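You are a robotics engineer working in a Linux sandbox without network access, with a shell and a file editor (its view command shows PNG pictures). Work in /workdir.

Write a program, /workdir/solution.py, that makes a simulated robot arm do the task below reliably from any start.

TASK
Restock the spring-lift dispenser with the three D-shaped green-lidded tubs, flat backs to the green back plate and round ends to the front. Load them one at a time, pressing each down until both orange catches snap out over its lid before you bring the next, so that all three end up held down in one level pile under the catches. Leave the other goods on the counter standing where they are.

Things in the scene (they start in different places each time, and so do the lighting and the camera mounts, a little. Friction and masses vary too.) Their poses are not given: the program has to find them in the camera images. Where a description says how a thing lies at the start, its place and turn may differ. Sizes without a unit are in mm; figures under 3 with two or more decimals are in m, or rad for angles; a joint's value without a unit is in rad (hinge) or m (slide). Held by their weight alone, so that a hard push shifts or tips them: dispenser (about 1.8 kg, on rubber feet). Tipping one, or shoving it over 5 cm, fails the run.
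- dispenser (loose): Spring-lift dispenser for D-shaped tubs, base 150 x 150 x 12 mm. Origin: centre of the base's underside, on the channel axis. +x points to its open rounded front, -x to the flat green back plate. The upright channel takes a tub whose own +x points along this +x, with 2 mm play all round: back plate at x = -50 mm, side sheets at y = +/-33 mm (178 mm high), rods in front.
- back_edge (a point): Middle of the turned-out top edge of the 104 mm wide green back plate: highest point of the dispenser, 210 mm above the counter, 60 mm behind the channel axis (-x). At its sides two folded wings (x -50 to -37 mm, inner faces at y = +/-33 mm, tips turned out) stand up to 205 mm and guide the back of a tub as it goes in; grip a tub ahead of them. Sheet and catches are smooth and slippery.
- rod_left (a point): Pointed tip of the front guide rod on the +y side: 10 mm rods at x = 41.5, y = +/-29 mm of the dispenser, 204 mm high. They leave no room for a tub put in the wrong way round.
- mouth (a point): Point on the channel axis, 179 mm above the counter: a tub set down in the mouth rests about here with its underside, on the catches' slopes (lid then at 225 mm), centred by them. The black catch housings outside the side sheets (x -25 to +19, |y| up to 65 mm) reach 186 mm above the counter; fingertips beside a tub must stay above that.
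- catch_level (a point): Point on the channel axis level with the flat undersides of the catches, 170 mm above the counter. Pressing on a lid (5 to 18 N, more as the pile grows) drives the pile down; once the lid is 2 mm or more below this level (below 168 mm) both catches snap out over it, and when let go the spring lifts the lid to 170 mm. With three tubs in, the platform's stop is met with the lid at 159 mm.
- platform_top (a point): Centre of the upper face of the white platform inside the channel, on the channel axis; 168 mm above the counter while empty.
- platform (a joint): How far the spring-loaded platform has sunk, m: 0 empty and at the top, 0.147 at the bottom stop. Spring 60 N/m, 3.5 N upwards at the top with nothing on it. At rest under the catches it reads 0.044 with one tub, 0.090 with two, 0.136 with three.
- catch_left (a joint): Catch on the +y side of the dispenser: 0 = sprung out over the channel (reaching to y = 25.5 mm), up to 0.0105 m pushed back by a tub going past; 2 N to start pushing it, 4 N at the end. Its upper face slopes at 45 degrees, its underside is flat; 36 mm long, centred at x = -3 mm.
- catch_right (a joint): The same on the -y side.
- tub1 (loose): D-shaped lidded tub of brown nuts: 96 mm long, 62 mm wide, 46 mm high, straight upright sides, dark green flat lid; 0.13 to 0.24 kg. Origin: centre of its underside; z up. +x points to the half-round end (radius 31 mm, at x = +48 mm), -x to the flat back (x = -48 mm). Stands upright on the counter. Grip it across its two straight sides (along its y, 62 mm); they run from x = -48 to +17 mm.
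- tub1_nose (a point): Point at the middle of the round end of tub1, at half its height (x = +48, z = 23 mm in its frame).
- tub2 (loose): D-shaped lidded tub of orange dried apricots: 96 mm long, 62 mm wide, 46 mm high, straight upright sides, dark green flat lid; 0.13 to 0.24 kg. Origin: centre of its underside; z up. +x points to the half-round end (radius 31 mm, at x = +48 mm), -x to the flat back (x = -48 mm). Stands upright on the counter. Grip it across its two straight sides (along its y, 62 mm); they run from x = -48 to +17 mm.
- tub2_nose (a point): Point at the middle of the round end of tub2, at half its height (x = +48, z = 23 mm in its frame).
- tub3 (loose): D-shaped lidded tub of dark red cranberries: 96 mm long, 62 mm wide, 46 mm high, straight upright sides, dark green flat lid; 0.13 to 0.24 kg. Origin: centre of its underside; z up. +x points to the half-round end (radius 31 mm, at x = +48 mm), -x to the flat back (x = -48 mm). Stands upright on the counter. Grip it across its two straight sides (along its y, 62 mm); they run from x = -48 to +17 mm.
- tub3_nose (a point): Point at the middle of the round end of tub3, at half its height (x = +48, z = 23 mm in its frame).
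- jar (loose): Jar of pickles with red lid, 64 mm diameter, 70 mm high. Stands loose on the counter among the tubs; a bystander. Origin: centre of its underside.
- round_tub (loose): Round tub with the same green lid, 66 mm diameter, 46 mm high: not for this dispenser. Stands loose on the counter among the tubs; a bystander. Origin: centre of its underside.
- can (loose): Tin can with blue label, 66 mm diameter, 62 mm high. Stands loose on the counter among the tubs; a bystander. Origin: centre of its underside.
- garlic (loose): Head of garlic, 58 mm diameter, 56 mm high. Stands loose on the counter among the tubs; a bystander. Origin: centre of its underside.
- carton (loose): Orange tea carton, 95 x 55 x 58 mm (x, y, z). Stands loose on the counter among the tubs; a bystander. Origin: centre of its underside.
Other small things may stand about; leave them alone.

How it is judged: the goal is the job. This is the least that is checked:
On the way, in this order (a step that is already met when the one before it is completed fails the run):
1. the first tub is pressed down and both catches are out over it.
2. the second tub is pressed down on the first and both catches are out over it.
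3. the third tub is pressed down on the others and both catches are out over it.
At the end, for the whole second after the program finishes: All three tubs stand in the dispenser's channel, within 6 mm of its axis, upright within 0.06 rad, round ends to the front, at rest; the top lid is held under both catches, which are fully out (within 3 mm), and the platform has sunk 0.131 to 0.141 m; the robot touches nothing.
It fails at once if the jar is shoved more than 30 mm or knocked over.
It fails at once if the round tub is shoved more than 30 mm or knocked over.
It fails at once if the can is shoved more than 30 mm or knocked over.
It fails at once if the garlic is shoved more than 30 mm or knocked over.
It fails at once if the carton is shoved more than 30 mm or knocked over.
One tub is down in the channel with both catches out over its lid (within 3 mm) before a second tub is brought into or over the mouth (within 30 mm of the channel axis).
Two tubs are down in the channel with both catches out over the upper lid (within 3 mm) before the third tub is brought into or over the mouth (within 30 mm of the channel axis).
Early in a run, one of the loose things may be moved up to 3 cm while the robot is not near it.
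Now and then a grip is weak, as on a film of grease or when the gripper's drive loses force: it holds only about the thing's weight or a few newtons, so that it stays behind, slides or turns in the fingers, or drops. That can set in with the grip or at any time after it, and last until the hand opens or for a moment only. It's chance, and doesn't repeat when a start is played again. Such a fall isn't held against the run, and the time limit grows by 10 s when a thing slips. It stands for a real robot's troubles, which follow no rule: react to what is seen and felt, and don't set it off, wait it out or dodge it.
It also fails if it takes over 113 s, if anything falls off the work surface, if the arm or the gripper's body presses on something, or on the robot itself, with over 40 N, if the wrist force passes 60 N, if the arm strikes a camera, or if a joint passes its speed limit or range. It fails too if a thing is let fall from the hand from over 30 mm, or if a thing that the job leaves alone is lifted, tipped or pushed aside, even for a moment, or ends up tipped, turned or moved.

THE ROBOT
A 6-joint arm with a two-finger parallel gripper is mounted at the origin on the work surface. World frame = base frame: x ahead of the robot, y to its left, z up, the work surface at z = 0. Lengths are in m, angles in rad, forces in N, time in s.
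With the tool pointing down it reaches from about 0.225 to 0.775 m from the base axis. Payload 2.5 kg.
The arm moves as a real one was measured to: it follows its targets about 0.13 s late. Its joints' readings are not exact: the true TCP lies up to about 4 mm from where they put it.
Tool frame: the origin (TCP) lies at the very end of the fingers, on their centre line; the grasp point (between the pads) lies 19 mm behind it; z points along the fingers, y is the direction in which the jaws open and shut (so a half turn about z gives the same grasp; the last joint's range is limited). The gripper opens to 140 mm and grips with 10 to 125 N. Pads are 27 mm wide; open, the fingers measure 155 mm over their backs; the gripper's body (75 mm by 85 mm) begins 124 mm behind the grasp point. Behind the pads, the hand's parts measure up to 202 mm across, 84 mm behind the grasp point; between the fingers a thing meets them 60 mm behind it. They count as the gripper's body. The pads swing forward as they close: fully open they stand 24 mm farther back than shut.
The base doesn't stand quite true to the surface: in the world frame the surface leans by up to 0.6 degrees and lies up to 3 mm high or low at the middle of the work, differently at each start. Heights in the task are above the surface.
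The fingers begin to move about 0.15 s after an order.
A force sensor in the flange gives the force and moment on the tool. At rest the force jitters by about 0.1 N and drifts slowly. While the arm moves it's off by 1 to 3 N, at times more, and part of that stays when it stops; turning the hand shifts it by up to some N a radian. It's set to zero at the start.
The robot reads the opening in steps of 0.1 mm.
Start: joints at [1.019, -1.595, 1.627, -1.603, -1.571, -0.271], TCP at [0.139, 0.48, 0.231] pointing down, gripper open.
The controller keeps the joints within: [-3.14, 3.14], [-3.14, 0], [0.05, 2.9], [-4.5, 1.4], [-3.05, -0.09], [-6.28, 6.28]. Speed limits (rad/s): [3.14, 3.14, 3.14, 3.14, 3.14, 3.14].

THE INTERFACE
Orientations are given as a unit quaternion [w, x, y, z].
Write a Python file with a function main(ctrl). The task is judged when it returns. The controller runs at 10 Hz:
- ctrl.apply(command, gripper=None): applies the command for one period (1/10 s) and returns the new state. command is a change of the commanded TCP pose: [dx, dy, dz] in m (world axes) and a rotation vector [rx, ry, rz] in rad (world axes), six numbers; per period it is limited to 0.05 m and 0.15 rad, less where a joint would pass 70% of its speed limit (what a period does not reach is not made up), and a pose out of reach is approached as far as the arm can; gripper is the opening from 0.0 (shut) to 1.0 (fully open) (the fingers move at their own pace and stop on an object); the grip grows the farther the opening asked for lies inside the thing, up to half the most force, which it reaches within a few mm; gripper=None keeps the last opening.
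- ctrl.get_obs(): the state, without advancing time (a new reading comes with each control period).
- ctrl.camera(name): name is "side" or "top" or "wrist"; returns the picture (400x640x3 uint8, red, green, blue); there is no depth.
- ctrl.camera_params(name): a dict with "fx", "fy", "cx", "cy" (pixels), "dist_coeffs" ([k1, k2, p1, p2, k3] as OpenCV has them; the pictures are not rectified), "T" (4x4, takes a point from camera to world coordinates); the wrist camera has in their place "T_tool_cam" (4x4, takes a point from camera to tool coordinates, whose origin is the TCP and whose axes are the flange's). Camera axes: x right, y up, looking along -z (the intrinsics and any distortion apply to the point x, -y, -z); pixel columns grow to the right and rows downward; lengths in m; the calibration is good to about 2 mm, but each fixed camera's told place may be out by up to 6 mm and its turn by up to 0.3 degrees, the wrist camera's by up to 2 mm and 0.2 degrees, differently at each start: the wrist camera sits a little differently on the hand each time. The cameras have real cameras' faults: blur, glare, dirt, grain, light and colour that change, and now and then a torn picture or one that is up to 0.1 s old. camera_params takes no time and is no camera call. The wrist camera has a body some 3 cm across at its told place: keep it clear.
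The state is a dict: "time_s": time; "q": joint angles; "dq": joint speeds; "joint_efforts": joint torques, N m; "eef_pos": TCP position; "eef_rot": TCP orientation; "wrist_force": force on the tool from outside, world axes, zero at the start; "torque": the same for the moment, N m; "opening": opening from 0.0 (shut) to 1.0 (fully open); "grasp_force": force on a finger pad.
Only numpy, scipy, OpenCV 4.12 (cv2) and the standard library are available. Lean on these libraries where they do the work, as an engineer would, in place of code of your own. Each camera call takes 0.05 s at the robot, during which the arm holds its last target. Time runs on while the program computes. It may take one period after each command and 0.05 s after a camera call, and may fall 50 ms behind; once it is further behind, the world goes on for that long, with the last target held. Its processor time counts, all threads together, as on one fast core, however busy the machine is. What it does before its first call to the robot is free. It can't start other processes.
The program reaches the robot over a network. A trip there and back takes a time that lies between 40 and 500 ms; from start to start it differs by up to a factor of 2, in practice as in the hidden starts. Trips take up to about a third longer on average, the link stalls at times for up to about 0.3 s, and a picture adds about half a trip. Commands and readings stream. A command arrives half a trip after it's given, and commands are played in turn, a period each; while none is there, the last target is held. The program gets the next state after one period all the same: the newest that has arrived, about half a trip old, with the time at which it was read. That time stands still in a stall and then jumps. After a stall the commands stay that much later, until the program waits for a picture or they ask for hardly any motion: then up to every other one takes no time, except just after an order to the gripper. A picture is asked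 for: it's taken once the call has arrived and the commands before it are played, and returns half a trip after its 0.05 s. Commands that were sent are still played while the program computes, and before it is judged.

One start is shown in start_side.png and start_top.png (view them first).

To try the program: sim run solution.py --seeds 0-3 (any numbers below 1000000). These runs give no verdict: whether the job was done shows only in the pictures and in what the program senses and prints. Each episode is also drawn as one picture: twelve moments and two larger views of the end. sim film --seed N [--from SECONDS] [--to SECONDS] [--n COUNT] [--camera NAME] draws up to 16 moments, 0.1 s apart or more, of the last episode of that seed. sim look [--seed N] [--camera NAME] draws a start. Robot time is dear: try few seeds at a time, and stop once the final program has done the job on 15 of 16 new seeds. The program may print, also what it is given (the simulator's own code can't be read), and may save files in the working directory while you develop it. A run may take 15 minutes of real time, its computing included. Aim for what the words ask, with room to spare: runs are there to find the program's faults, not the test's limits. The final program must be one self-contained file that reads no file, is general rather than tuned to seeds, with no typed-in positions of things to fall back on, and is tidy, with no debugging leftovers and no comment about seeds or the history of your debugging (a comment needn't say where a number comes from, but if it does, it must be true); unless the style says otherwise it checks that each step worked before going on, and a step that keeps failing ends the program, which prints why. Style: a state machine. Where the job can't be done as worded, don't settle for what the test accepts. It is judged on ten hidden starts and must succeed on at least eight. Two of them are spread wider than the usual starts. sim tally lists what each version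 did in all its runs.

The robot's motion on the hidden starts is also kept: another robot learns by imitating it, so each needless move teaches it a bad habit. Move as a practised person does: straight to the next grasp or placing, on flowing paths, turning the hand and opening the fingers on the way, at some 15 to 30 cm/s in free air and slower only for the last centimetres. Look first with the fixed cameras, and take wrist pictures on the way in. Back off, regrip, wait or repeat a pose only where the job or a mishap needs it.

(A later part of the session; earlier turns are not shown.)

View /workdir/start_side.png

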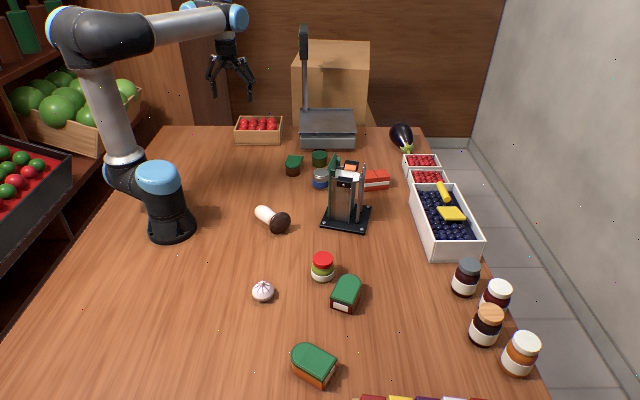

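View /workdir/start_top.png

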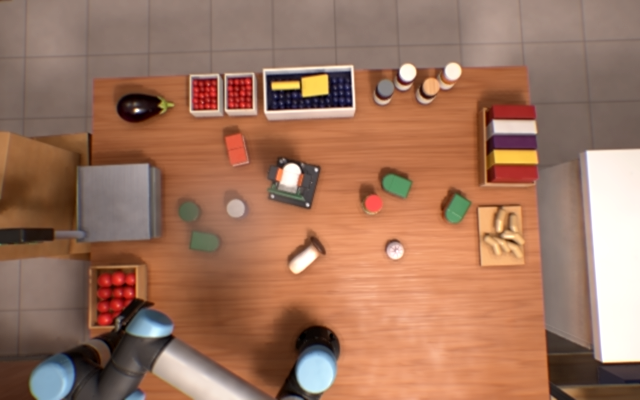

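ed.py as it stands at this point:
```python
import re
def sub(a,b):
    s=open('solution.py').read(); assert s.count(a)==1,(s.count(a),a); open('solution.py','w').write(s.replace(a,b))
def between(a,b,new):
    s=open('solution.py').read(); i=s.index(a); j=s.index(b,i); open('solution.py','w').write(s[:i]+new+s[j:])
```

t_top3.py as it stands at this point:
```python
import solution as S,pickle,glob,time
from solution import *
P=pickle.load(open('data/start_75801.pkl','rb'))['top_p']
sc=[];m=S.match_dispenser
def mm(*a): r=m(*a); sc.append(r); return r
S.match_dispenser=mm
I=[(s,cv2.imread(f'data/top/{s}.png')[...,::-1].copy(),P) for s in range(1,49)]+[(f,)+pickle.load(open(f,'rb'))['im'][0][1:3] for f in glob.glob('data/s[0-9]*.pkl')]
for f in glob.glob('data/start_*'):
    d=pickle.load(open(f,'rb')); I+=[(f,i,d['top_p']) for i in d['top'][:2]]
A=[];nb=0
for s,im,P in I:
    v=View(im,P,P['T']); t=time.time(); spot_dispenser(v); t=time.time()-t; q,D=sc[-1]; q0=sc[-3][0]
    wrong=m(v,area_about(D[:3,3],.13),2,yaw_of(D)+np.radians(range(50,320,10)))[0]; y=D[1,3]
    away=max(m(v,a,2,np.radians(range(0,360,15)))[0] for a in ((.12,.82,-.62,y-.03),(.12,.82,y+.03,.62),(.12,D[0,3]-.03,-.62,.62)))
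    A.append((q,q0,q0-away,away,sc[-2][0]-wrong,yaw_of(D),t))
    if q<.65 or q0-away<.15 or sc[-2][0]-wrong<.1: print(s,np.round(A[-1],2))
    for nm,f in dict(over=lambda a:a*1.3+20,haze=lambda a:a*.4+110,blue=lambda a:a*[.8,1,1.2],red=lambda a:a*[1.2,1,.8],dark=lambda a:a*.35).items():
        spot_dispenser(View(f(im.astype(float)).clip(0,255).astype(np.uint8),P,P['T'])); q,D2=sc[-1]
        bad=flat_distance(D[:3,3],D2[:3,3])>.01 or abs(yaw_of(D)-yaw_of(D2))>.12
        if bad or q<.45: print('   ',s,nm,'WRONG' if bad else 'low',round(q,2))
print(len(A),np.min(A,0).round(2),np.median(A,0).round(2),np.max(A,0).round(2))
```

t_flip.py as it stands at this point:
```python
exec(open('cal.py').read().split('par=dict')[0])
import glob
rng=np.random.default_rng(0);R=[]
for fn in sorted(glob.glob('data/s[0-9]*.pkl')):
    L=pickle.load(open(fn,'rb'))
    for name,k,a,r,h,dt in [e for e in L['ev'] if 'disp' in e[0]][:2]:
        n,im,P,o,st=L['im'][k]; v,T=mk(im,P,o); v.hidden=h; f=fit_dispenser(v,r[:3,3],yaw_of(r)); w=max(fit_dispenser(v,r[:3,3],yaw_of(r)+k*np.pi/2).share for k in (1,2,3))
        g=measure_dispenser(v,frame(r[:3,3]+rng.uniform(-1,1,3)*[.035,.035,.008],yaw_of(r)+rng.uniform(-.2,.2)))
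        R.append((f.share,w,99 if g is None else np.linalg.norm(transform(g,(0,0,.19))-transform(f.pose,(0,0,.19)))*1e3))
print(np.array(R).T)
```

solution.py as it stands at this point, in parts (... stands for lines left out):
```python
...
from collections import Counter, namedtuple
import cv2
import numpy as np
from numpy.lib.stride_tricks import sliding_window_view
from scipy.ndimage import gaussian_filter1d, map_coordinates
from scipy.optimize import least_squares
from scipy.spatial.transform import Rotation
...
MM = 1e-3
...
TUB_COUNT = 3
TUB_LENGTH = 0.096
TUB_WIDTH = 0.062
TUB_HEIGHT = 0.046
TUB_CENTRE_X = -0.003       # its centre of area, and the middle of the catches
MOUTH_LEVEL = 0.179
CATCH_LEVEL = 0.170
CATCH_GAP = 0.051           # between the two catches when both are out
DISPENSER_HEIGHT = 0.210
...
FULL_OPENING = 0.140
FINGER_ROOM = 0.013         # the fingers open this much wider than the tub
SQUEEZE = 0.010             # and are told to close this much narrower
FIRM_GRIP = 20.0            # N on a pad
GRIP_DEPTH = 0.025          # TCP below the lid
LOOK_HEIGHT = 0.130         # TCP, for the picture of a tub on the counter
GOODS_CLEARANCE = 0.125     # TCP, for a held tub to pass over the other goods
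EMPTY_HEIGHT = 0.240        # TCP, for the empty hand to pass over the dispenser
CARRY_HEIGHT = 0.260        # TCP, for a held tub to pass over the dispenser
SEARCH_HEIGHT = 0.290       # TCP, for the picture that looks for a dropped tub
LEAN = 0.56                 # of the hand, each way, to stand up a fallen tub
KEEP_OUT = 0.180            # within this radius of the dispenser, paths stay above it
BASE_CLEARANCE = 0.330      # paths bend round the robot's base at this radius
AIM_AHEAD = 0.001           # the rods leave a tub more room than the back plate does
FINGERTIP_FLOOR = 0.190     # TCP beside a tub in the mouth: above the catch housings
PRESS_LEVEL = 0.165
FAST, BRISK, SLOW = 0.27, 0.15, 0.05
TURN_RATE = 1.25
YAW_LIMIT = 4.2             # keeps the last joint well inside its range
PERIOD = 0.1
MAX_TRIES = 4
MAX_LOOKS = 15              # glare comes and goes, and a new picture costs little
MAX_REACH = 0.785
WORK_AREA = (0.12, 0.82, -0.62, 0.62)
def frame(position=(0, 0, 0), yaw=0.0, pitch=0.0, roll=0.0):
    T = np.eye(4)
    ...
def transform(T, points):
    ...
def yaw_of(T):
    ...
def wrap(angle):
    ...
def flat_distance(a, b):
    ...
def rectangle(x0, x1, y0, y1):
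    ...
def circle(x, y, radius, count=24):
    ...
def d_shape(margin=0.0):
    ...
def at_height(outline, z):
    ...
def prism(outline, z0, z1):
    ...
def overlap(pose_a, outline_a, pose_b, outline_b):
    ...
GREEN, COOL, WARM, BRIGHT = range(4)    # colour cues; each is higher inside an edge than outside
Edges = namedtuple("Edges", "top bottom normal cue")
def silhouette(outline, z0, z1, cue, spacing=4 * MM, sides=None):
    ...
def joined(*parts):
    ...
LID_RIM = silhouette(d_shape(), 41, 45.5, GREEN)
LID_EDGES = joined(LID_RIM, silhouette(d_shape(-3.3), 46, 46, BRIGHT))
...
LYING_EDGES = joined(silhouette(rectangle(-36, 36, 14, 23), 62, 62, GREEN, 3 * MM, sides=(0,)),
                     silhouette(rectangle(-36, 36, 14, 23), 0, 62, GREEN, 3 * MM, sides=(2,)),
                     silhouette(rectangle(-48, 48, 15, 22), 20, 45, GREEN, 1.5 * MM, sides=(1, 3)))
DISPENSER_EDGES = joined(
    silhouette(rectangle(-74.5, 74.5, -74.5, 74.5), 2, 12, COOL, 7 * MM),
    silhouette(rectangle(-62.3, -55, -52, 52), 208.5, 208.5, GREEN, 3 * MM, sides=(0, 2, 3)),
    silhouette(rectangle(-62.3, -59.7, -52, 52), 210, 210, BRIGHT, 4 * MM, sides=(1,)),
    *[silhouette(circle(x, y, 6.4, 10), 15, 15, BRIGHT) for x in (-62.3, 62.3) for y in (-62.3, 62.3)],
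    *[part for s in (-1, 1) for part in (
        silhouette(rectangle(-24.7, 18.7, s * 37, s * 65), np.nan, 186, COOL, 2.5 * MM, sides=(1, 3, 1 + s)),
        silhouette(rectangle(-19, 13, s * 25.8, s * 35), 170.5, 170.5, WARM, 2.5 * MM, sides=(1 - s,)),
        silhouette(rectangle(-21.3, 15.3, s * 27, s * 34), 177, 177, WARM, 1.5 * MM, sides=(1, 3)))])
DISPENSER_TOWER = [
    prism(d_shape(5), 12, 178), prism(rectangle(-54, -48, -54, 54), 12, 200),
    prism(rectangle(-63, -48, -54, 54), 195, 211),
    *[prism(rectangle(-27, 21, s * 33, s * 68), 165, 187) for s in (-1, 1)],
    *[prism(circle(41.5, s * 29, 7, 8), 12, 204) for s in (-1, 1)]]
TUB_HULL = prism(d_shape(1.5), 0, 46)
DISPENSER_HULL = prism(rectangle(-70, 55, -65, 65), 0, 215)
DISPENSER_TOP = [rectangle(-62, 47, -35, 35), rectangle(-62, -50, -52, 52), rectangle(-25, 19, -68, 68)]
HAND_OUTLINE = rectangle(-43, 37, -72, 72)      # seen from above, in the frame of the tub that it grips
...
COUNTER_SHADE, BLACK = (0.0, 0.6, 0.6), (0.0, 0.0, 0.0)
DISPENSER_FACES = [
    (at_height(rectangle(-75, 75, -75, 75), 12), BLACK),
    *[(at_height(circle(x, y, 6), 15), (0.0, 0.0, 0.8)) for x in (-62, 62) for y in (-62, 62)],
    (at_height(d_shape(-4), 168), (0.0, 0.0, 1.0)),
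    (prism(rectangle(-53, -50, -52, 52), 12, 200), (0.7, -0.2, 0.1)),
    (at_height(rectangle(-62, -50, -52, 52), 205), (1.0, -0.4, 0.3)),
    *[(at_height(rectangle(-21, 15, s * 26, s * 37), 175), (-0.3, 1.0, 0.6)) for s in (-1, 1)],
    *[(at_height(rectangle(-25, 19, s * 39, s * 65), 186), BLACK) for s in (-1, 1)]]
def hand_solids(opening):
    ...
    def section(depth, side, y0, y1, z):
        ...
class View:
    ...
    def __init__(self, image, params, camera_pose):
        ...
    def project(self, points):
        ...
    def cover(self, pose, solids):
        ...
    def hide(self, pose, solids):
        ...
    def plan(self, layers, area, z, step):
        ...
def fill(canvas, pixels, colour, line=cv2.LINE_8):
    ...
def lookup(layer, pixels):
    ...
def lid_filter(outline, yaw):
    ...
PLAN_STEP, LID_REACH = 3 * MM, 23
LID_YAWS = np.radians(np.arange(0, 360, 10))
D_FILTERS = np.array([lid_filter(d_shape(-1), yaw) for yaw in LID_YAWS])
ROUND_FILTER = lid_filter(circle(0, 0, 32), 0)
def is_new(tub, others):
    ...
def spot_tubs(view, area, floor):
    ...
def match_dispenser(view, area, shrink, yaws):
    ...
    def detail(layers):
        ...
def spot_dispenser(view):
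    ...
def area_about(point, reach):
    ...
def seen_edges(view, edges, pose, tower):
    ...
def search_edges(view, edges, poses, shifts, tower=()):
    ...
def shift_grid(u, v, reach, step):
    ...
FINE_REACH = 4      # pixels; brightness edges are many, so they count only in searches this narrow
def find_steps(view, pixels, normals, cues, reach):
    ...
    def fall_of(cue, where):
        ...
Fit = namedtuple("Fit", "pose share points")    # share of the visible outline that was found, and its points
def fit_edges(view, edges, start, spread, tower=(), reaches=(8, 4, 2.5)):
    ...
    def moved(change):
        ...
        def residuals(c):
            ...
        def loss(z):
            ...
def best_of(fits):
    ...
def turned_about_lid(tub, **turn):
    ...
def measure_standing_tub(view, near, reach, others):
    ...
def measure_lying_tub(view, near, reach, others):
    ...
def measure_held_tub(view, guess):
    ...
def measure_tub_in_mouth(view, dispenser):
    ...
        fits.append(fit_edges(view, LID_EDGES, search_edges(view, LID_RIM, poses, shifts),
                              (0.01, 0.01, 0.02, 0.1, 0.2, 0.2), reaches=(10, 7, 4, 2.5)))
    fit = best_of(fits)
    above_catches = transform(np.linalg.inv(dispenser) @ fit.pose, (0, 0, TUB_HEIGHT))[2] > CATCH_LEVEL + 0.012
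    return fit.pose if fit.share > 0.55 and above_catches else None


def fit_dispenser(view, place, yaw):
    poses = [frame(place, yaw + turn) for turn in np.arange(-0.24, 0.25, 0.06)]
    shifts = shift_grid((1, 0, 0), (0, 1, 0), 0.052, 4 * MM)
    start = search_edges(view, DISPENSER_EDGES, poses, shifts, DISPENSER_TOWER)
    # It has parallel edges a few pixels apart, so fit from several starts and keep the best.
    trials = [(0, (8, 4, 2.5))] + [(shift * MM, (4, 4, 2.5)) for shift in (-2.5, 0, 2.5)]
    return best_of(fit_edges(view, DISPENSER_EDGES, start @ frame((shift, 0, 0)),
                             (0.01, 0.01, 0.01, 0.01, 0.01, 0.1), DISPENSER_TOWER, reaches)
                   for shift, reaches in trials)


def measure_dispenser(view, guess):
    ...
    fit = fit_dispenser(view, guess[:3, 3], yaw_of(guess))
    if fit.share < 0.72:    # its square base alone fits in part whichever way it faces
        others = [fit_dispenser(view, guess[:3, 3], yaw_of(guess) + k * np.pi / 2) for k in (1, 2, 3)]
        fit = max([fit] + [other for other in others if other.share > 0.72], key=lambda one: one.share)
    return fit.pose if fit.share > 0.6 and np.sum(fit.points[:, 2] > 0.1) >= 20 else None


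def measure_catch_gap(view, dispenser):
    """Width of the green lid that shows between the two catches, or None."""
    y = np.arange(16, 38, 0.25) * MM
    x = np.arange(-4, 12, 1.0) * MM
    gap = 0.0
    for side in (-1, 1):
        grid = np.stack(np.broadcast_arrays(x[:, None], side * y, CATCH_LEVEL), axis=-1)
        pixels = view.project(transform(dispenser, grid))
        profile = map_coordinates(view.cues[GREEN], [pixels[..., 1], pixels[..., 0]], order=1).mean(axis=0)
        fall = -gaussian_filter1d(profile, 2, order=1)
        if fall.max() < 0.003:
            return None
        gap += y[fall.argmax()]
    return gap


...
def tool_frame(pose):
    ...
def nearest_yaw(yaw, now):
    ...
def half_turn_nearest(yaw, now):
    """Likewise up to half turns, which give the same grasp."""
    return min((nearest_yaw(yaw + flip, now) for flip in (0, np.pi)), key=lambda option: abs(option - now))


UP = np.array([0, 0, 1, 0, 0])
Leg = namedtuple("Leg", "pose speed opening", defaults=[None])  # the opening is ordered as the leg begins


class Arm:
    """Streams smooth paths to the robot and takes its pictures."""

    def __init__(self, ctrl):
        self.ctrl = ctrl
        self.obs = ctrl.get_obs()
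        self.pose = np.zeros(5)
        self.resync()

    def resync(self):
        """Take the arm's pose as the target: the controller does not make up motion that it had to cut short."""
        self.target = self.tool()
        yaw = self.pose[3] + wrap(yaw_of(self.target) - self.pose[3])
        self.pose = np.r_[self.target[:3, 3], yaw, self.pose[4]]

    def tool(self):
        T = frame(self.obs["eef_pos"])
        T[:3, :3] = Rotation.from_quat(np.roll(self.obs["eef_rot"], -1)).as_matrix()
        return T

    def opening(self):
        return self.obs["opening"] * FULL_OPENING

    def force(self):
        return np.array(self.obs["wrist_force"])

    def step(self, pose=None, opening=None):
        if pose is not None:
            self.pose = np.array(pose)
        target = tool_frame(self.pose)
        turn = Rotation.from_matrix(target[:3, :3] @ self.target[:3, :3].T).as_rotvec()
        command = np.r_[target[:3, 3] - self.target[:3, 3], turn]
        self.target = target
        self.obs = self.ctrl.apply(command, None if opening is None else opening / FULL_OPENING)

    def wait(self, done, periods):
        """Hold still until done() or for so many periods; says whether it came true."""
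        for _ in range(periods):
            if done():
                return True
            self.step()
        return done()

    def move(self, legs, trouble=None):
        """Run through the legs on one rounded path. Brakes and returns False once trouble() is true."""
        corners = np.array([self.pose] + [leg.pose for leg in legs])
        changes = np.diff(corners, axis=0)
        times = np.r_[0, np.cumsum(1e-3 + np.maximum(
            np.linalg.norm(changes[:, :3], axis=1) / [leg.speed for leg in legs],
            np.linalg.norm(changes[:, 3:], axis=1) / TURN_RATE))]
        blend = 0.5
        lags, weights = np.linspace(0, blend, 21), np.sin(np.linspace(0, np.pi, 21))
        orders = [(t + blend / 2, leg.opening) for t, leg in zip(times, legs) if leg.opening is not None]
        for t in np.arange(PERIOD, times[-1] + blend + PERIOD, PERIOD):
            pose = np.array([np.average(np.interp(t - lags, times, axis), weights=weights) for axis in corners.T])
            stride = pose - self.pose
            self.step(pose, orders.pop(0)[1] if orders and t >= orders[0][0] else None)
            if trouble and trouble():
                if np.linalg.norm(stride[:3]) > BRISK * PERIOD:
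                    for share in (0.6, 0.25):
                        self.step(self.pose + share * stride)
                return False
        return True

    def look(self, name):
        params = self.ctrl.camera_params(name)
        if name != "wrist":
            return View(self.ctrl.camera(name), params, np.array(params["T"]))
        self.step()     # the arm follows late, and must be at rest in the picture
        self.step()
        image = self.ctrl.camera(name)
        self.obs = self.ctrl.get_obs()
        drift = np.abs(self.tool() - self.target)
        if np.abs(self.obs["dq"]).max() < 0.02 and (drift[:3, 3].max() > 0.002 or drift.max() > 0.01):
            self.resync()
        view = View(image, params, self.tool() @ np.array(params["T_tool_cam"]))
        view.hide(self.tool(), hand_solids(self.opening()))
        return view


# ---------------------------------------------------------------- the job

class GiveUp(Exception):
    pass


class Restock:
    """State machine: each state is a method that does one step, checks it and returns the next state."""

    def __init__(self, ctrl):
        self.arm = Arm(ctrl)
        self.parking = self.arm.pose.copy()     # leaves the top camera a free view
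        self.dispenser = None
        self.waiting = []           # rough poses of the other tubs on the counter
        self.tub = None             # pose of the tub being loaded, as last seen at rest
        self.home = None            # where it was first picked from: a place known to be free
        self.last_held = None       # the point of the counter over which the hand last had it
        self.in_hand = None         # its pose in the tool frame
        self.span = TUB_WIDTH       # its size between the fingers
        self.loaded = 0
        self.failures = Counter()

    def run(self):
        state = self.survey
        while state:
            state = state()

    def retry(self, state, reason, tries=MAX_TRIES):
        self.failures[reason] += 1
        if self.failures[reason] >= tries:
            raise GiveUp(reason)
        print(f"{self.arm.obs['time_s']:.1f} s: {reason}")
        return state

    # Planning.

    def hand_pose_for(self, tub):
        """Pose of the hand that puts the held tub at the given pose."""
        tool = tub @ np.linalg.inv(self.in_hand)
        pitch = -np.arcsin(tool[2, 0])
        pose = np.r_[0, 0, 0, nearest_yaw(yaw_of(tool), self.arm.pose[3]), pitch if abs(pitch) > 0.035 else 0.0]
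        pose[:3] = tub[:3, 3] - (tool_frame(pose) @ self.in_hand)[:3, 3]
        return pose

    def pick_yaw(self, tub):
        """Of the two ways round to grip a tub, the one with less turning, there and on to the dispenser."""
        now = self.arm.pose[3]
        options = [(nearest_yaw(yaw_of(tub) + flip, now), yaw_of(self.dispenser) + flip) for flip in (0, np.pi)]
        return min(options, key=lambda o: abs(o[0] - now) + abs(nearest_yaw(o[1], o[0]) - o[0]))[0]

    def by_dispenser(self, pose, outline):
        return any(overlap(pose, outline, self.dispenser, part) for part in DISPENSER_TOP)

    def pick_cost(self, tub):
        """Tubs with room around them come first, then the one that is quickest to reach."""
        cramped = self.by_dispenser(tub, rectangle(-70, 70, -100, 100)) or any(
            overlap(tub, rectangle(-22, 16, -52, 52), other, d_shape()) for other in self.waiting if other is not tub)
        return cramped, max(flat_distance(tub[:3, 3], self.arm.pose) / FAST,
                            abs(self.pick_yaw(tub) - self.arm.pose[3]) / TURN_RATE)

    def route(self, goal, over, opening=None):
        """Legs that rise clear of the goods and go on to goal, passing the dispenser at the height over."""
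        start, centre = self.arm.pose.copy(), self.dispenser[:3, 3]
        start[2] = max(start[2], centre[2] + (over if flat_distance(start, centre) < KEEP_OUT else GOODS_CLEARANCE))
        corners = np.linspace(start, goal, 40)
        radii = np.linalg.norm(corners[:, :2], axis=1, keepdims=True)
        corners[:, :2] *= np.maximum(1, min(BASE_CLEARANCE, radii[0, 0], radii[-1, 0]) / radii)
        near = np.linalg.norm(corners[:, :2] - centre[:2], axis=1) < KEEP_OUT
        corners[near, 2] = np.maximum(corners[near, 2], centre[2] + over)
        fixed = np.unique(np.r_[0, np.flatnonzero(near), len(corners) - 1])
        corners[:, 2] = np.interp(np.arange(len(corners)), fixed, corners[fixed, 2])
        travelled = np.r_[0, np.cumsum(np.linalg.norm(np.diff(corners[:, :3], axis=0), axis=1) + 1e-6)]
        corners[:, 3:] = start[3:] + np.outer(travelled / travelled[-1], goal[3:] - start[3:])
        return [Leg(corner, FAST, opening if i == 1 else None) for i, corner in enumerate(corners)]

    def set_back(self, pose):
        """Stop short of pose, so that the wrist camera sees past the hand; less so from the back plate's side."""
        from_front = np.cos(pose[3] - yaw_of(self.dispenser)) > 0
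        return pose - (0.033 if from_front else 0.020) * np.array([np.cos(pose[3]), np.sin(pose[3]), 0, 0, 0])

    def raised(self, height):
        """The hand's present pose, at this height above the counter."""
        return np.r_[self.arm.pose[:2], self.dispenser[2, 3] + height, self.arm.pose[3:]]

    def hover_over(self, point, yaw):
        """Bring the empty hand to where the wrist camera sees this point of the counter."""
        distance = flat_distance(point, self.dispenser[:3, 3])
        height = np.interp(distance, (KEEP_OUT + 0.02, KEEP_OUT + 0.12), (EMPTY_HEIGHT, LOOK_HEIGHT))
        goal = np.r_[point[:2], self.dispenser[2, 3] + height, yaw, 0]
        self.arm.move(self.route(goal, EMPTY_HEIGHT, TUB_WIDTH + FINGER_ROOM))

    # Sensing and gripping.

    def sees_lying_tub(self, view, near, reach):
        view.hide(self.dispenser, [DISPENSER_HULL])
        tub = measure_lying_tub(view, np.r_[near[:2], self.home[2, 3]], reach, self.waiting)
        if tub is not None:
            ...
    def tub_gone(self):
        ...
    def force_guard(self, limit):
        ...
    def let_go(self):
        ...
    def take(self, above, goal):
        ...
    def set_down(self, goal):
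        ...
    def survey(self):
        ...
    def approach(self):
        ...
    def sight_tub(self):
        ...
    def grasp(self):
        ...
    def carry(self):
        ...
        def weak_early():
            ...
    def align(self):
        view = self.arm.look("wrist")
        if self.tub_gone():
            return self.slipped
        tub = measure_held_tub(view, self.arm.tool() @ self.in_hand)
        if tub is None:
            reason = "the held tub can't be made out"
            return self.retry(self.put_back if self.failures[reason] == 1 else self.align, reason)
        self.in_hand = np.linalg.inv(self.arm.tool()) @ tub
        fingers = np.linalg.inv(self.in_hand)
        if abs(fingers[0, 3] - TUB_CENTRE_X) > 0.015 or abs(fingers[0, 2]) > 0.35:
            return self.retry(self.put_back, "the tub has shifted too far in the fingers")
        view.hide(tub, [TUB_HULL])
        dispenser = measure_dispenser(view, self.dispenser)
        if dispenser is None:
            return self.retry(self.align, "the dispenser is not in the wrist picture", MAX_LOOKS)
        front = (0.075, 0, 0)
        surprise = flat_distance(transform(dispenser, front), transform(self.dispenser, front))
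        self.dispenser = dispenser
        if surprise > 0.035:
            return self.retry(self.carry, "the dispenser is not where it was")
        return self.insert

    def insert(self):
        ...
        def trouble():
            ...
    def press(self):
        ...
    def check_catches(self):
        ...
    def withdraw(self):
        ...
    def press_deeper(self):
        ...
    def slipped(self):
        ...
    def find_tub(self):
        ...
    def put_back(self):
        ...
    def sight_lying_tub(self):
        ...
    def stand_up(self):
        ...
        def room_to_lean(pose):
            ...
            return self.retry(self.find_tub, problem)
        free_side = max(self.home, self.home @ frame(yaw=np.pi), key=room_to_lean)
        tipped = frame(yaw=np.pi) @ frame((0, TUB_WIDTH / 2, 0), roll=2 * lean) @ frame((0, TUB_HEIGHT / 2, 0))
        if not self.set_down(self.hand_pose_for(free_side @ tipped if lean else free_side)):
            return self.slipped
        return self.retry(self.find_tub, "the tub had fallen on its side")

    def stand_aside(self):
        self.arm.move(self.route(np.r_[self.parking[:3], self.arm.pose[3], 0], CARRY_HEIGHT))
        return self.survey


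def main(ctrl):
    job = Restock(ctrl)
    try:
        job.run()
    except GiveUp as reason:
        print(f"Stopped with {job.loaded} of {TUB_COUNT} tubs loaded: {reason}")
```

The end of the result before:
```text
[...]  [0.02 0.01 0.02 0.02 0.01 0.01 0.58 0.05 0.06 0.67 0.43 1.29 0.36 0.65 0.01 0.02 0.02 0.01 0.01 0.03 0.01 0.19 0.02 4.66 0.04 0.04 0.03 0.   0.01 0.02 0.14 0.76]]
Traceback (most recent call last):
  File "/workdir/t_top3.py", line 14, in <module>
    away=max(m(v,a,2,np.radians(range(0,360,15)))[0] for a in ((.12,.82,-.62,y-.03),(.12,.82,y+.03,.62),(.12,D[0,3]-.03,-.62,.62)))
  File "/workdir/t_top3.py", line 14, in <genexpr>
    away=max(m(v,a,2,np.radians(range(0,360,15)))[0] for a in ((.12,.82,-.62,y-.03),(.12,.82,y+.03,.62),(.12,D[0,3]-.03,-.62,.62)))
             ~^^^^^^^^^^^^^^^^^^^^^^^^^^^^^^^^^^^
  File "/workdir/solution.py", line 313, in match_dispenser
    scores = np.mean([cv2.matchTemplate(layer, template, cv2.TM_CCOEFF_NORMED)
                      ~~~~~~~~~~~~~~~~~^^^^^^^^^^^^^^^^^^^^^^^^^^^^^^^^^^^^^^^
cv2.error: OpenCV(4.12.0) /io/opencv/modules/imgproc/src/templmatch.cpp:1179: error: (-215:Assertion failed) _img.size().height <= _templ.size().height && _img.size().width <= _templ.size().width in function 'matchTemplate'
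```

```bash
cd /workdir; python3 - <<'E'
from ed import *
between('def fit_dispenser','def measure_catch_gap','''def back_plate_green(view, dispenser):
    """How green the picture is where the back plate's top should be; nan if that is hidden."""
    pixels = view.project(transform(dispenser, np.linspace((-0.057, -0.047, 0.205), (-0.057, 0.047, 0.205), 30)))
    pixels = pixels[lookup(view.hidden, pixels) == 0]
    return np.median(lookup(view.cues[GREEN] - view.cues[COOL] / 2, pixels)) if len(pixels) > 15 else np.nan


def measure_dispenser(view, guess):
    """Pose of the dispenser, which may stand some centimetres from guess, or None."""
    def refine(start, reaches):
        return fit_edges(view, DISPENSER_EDGES, start, (0.01, 0.01, 0.01, 0.01, 0.01, 0.1), DISPENSER_TOWER, reaches)

    poses = [frame(guess[:3, 3], yaw_of(guess) + turn) for turn in np.arange(-0.24, 0.25, 0.06)]
    start = search_edges(view, DISPENSER_EDGES, poses, shift_grid((1, 0, 0), (0, 1, 0), 0.048, 4 * MM), DISPENSER_TOWER)
    rough = best_of(refine(start, reaches) for reaches in ((8, 4, 2.5), (4, 4, 2.5))).pose
    # It has parallel edges a few pixels apart, so fit from several starts and keep the best.
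    level = frame(transform(rough, (0, 0, MOUTH_LEVEL)) - (0, 0, MOUTH_LEVEL), yaw_of(rough))
    fit = best_of(refine(level @ frame((shift * MM, 0, 0)), (4, 2.5)) for shift in (-4.5, -2, 0, 2, 4.5))
    wrong_way = (back_plate_green(view, fit.pose) < 0.012
                 or back_plate_green(view, fit.pose @ frame(yaw=np.pi)) > 0.06)
    return fit.pose if fit.share > 0.6 and np.sum(fit.points[:, 2] > 0.1) >= 20 and not wrong_way else None


''')
sub('''            return self.retry(self.align, "the dispenser is not in the wrist picture", MAX_LOOKS)
        front = (0.075, 0, 0)
        surprise = flat_distance(transform(dispenser, front), transform(self.dispenser, front))
''','''            reason = "the dispenser is not in the wrist picture"
            return self.retry(self.find_dispenser if self.failures[reason] == 3 else self.align, reason, MAX_LOOKS)
        surprise = flat_distance(dispenser[:3, 3], self.dispenser[:3, 3])
''')
between('    def stand_aside','\n\ndef main','''    def stand_aside(self):
        self.park()
        return self.survey

    def find_dispenser(self):
        self.park()
        dispenser = spot_dispenser(self.arm.look("top"))
        if dispenser is None:
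            return self.retry(self.find_dispenser, "the dispenser is not in the top picture", MAX_LOOKS)
        self.dispenser = dispenser
        return self.carry
''')
sub('''    # Sensing and gripping.''','''    def park(self):
        goal = np.r_[self.parking, self.raised(CARRY_HEIGHT)[2:]]
        self.arm.move(self.route(goal, CARRY_HEIGHT))

    # Sensing and gripping.''')
sub('self.parking = self.arm.pose.copy()     #','self.parking = self.arm.pose[:2].copy()     #')
s=open('t_top3.py').read().replace("(.12,D[0,3]-.03,","(.12,max(D[0,3]-.03,.34),").replace("-.62,y-.03","-.62,max(y-.03,-.4)").replace("y+.03,.62","min(y+.03,.4),.62");open('t_top3.py','w').write(s)
E
cat > t_flip.py <<'E'
exec(open('cal.py').read().split('par=dict')[0])
import glob,time
rng=np.random.default_rng(0);R=[]
for fn in sorted(glob.glob('data/s[0-9]*.pkl')):
    L=pickle.load(open(fn,'rb'))
    for name,k,a,r,h,dt in [e for e in L['ev'] if 'disp' in e[0]][:2]:
        n,im,P,o,st=L['im'][k]; v,T=mk(im,P,o); v.hidden=h; t=time.time();f=measure_dispenser(v,r);t=time.time()-t
        G=[measure_dispenser(v,frame(r[:3,3]+rng.uniform(-1,1,3)*[.035,.035,.009],yaw_of(r)+rng.uniform(-.2,.2))) for _ in range(4)]
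        R.append((back_plate_green(v,f),back_plate_green(v,f@frame(yaw=np.pi)),max(99 if g is None else np.linalg.norm(transform(g,(0,0,.19))-transform(f,(0,0,.19)))*1e3 for g in G),t))
print(np.array(R).T)
E
python3 t_flip.py > f.txt & python3 t_top3.py; wait; cat f.txt
```

```text
9 [0.63 0.54 0.23 0.32 0.26 0.16 0.13]
    9 over low 0.42
    11 over WRONG 0.03
    18 over low 0.41
37 [0.63 0.58 0.28 0.3  0.34 0.12 0.13]
    37 over low 0.36
data/s9.pkl [0.6  0.52 0.22 0.3  0.29 0.16 0.19]
    data/s9.pkl over low 0.41
data/s11.pkl [ 0.28  0.34  0.04  0.3   0.14 -1.76  0.12]
    data/s11.pkl over WRONG 0.17
    data/s11.pkl haze low 0.29
    data/s11.pkl blue low 0.28
    data/s11.pkl red low 0.24
    data/s11.pkl dark low 0.28
    data/s0.pkl over low 0.39
data/start_2001.pkl [0.52 0.38 0.04 0.34 0.25 0.3  0.13]
    data/start_2001.pkl over WRONG 0.32
    data/start_2001.pkl red WRONG 0.25
data/start_2001.pkl [0.52 0.38 0.04 0.34 0.25 0.3  0.12]
    data/start_2001.pkl over WRONG 0.32
    data/start_2001.pkl red WRONG 0.25
data/start_11.pkl [ 0.28  0.34  0.04  0.3   0.14 -1.76  0.12]
    data/start_11.pkl over WRONG 0.17
    data/start_11.pkl haze low 0.29
    data/start_11.pkl blue low 0.28
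    data/start_11.pkl red low 0.24
    data/start_11.pkl dark low 0.28
data/start_11.pkl [ 0.28  0.34 -0.01  0.35  0.12 -1.76  0.12]
    data/start_11.pkl over WRONG 0.05
    data/start_11.pkl haze WRONG 0.42
    data/start_11.pkl blue WRONG 0.43
    data/start_11.pkl red low 0.23
    data/start_11.pkl dark low 0.27
data/start_2014.pkl [0.42 0.35 0.04 0.31 0.08 0.02 0.12]
    data/start_2014.pkl over WRONG 0.25
    data/start_2014.pkl haze low 0.43
    data/start_2014.pkl blue low 0.38
    data/start_2014.pkl red WRONG 0.2
    data/start_2014.pkl dark low 0.43
data/start_2014.pkl [0.44 0.36 0.05 0.31 0.08 0.02 0.11]
    data/start_2014.pkl over WRONG 0.18
    data/start_2014.pkl blue low 0.4
    data/start_2014.pkl red WRONG 0.29
data/start_2002.pkl [ 0.63  0.47  0.09  0.38  0.3  -0.19  0.14]
    data/start_2002.pkl over low 0.4
    data/start_2002.pkl red WRONG 0.3
data/start_2002.pkl [ 0.62  0.46  0.08  0.38  0.29 -0.19  0.16]
    data/start_2002.pkl over WRONG 0.27
    data/start_2002.pkl red WRONG 0.32
data/start_37.pkl [0.61 0.56 0.25 0.31 0.35 0.12 0.17]
    data/start_37.pkl over low 0.34
    data/start_37.pkl red low 0.43
data/start_37.pkl [0.63 0.58 0.27 0.31 0.37 0.12 0.16]
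    data/start_37.pkl over low 0.35
    data/start_40846.pkl over low 0.39
    data/start_40846.pkl over low 0.37
    data/start_18.pkl over low 0.45
    data/start_18.pkl over low 0.45
data/start_9.pkl [0.6  0.52 0.22 0.3  0.29 0.16 0.14]
    data/start_9.pkl over low 0.41
data/start_9.pkl [0.59 0.51 0.2  0.31 0.26 0.16 0.17]
    data/start_9.pkl over low 0.38
    data/start_9.pkl red low 0.45
84 [ 0.28  0.34 -0.01  0.3   0.08 -1.76  0.09] [ 0.79  0.7   0.34  0.36  0.37 -0.09  0.13] [0.86 0.87 0.5  0.44 0.46 0.3  0.22]
[[  nan   nan   nan  0.11  0.11  0.12  0.11  0.11  0.09  0.11   nan   nan   nan  0.11  0.04  0.09   nan  0.07   nan  0.08   nan   nan   nan  0.12  0.11  0.12  0.07  0.07   nan  0.09   nan   nan]
 [-0.   -0.   -0.     nan   nan   nan   nan   nan   nan   nan   nan -0.01 -0.02   nan   nan   nan  0.     nan  0.     nan -0.01 -0.01  0.01   nan   nan   nan   nan   nan -0.     nan -0.01 -0.01]
 [ 0.    0.    0.    0.    0.    2.89  2.93  0.    0.03  0.15  0.    0.    0.12  0.61  0.    0.    0.    0.    0.    0.02  0.03  0.02  0.    4.58  0.    5.26  0.    0.    0.    0.    0.    0.05]
 [ 0.36  0.4   0.4   0.42  0.46  0.38  0.44  0.34  0.36  0.34  0.37  0.36  0.45  0.34  0.38  0.41  0.52  0.39  0.38  0.36  0.45  0.53  0.35  0.37  0.37  0.44  0.5   0.34  0.38  0.41  0.44  0.41]]
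```

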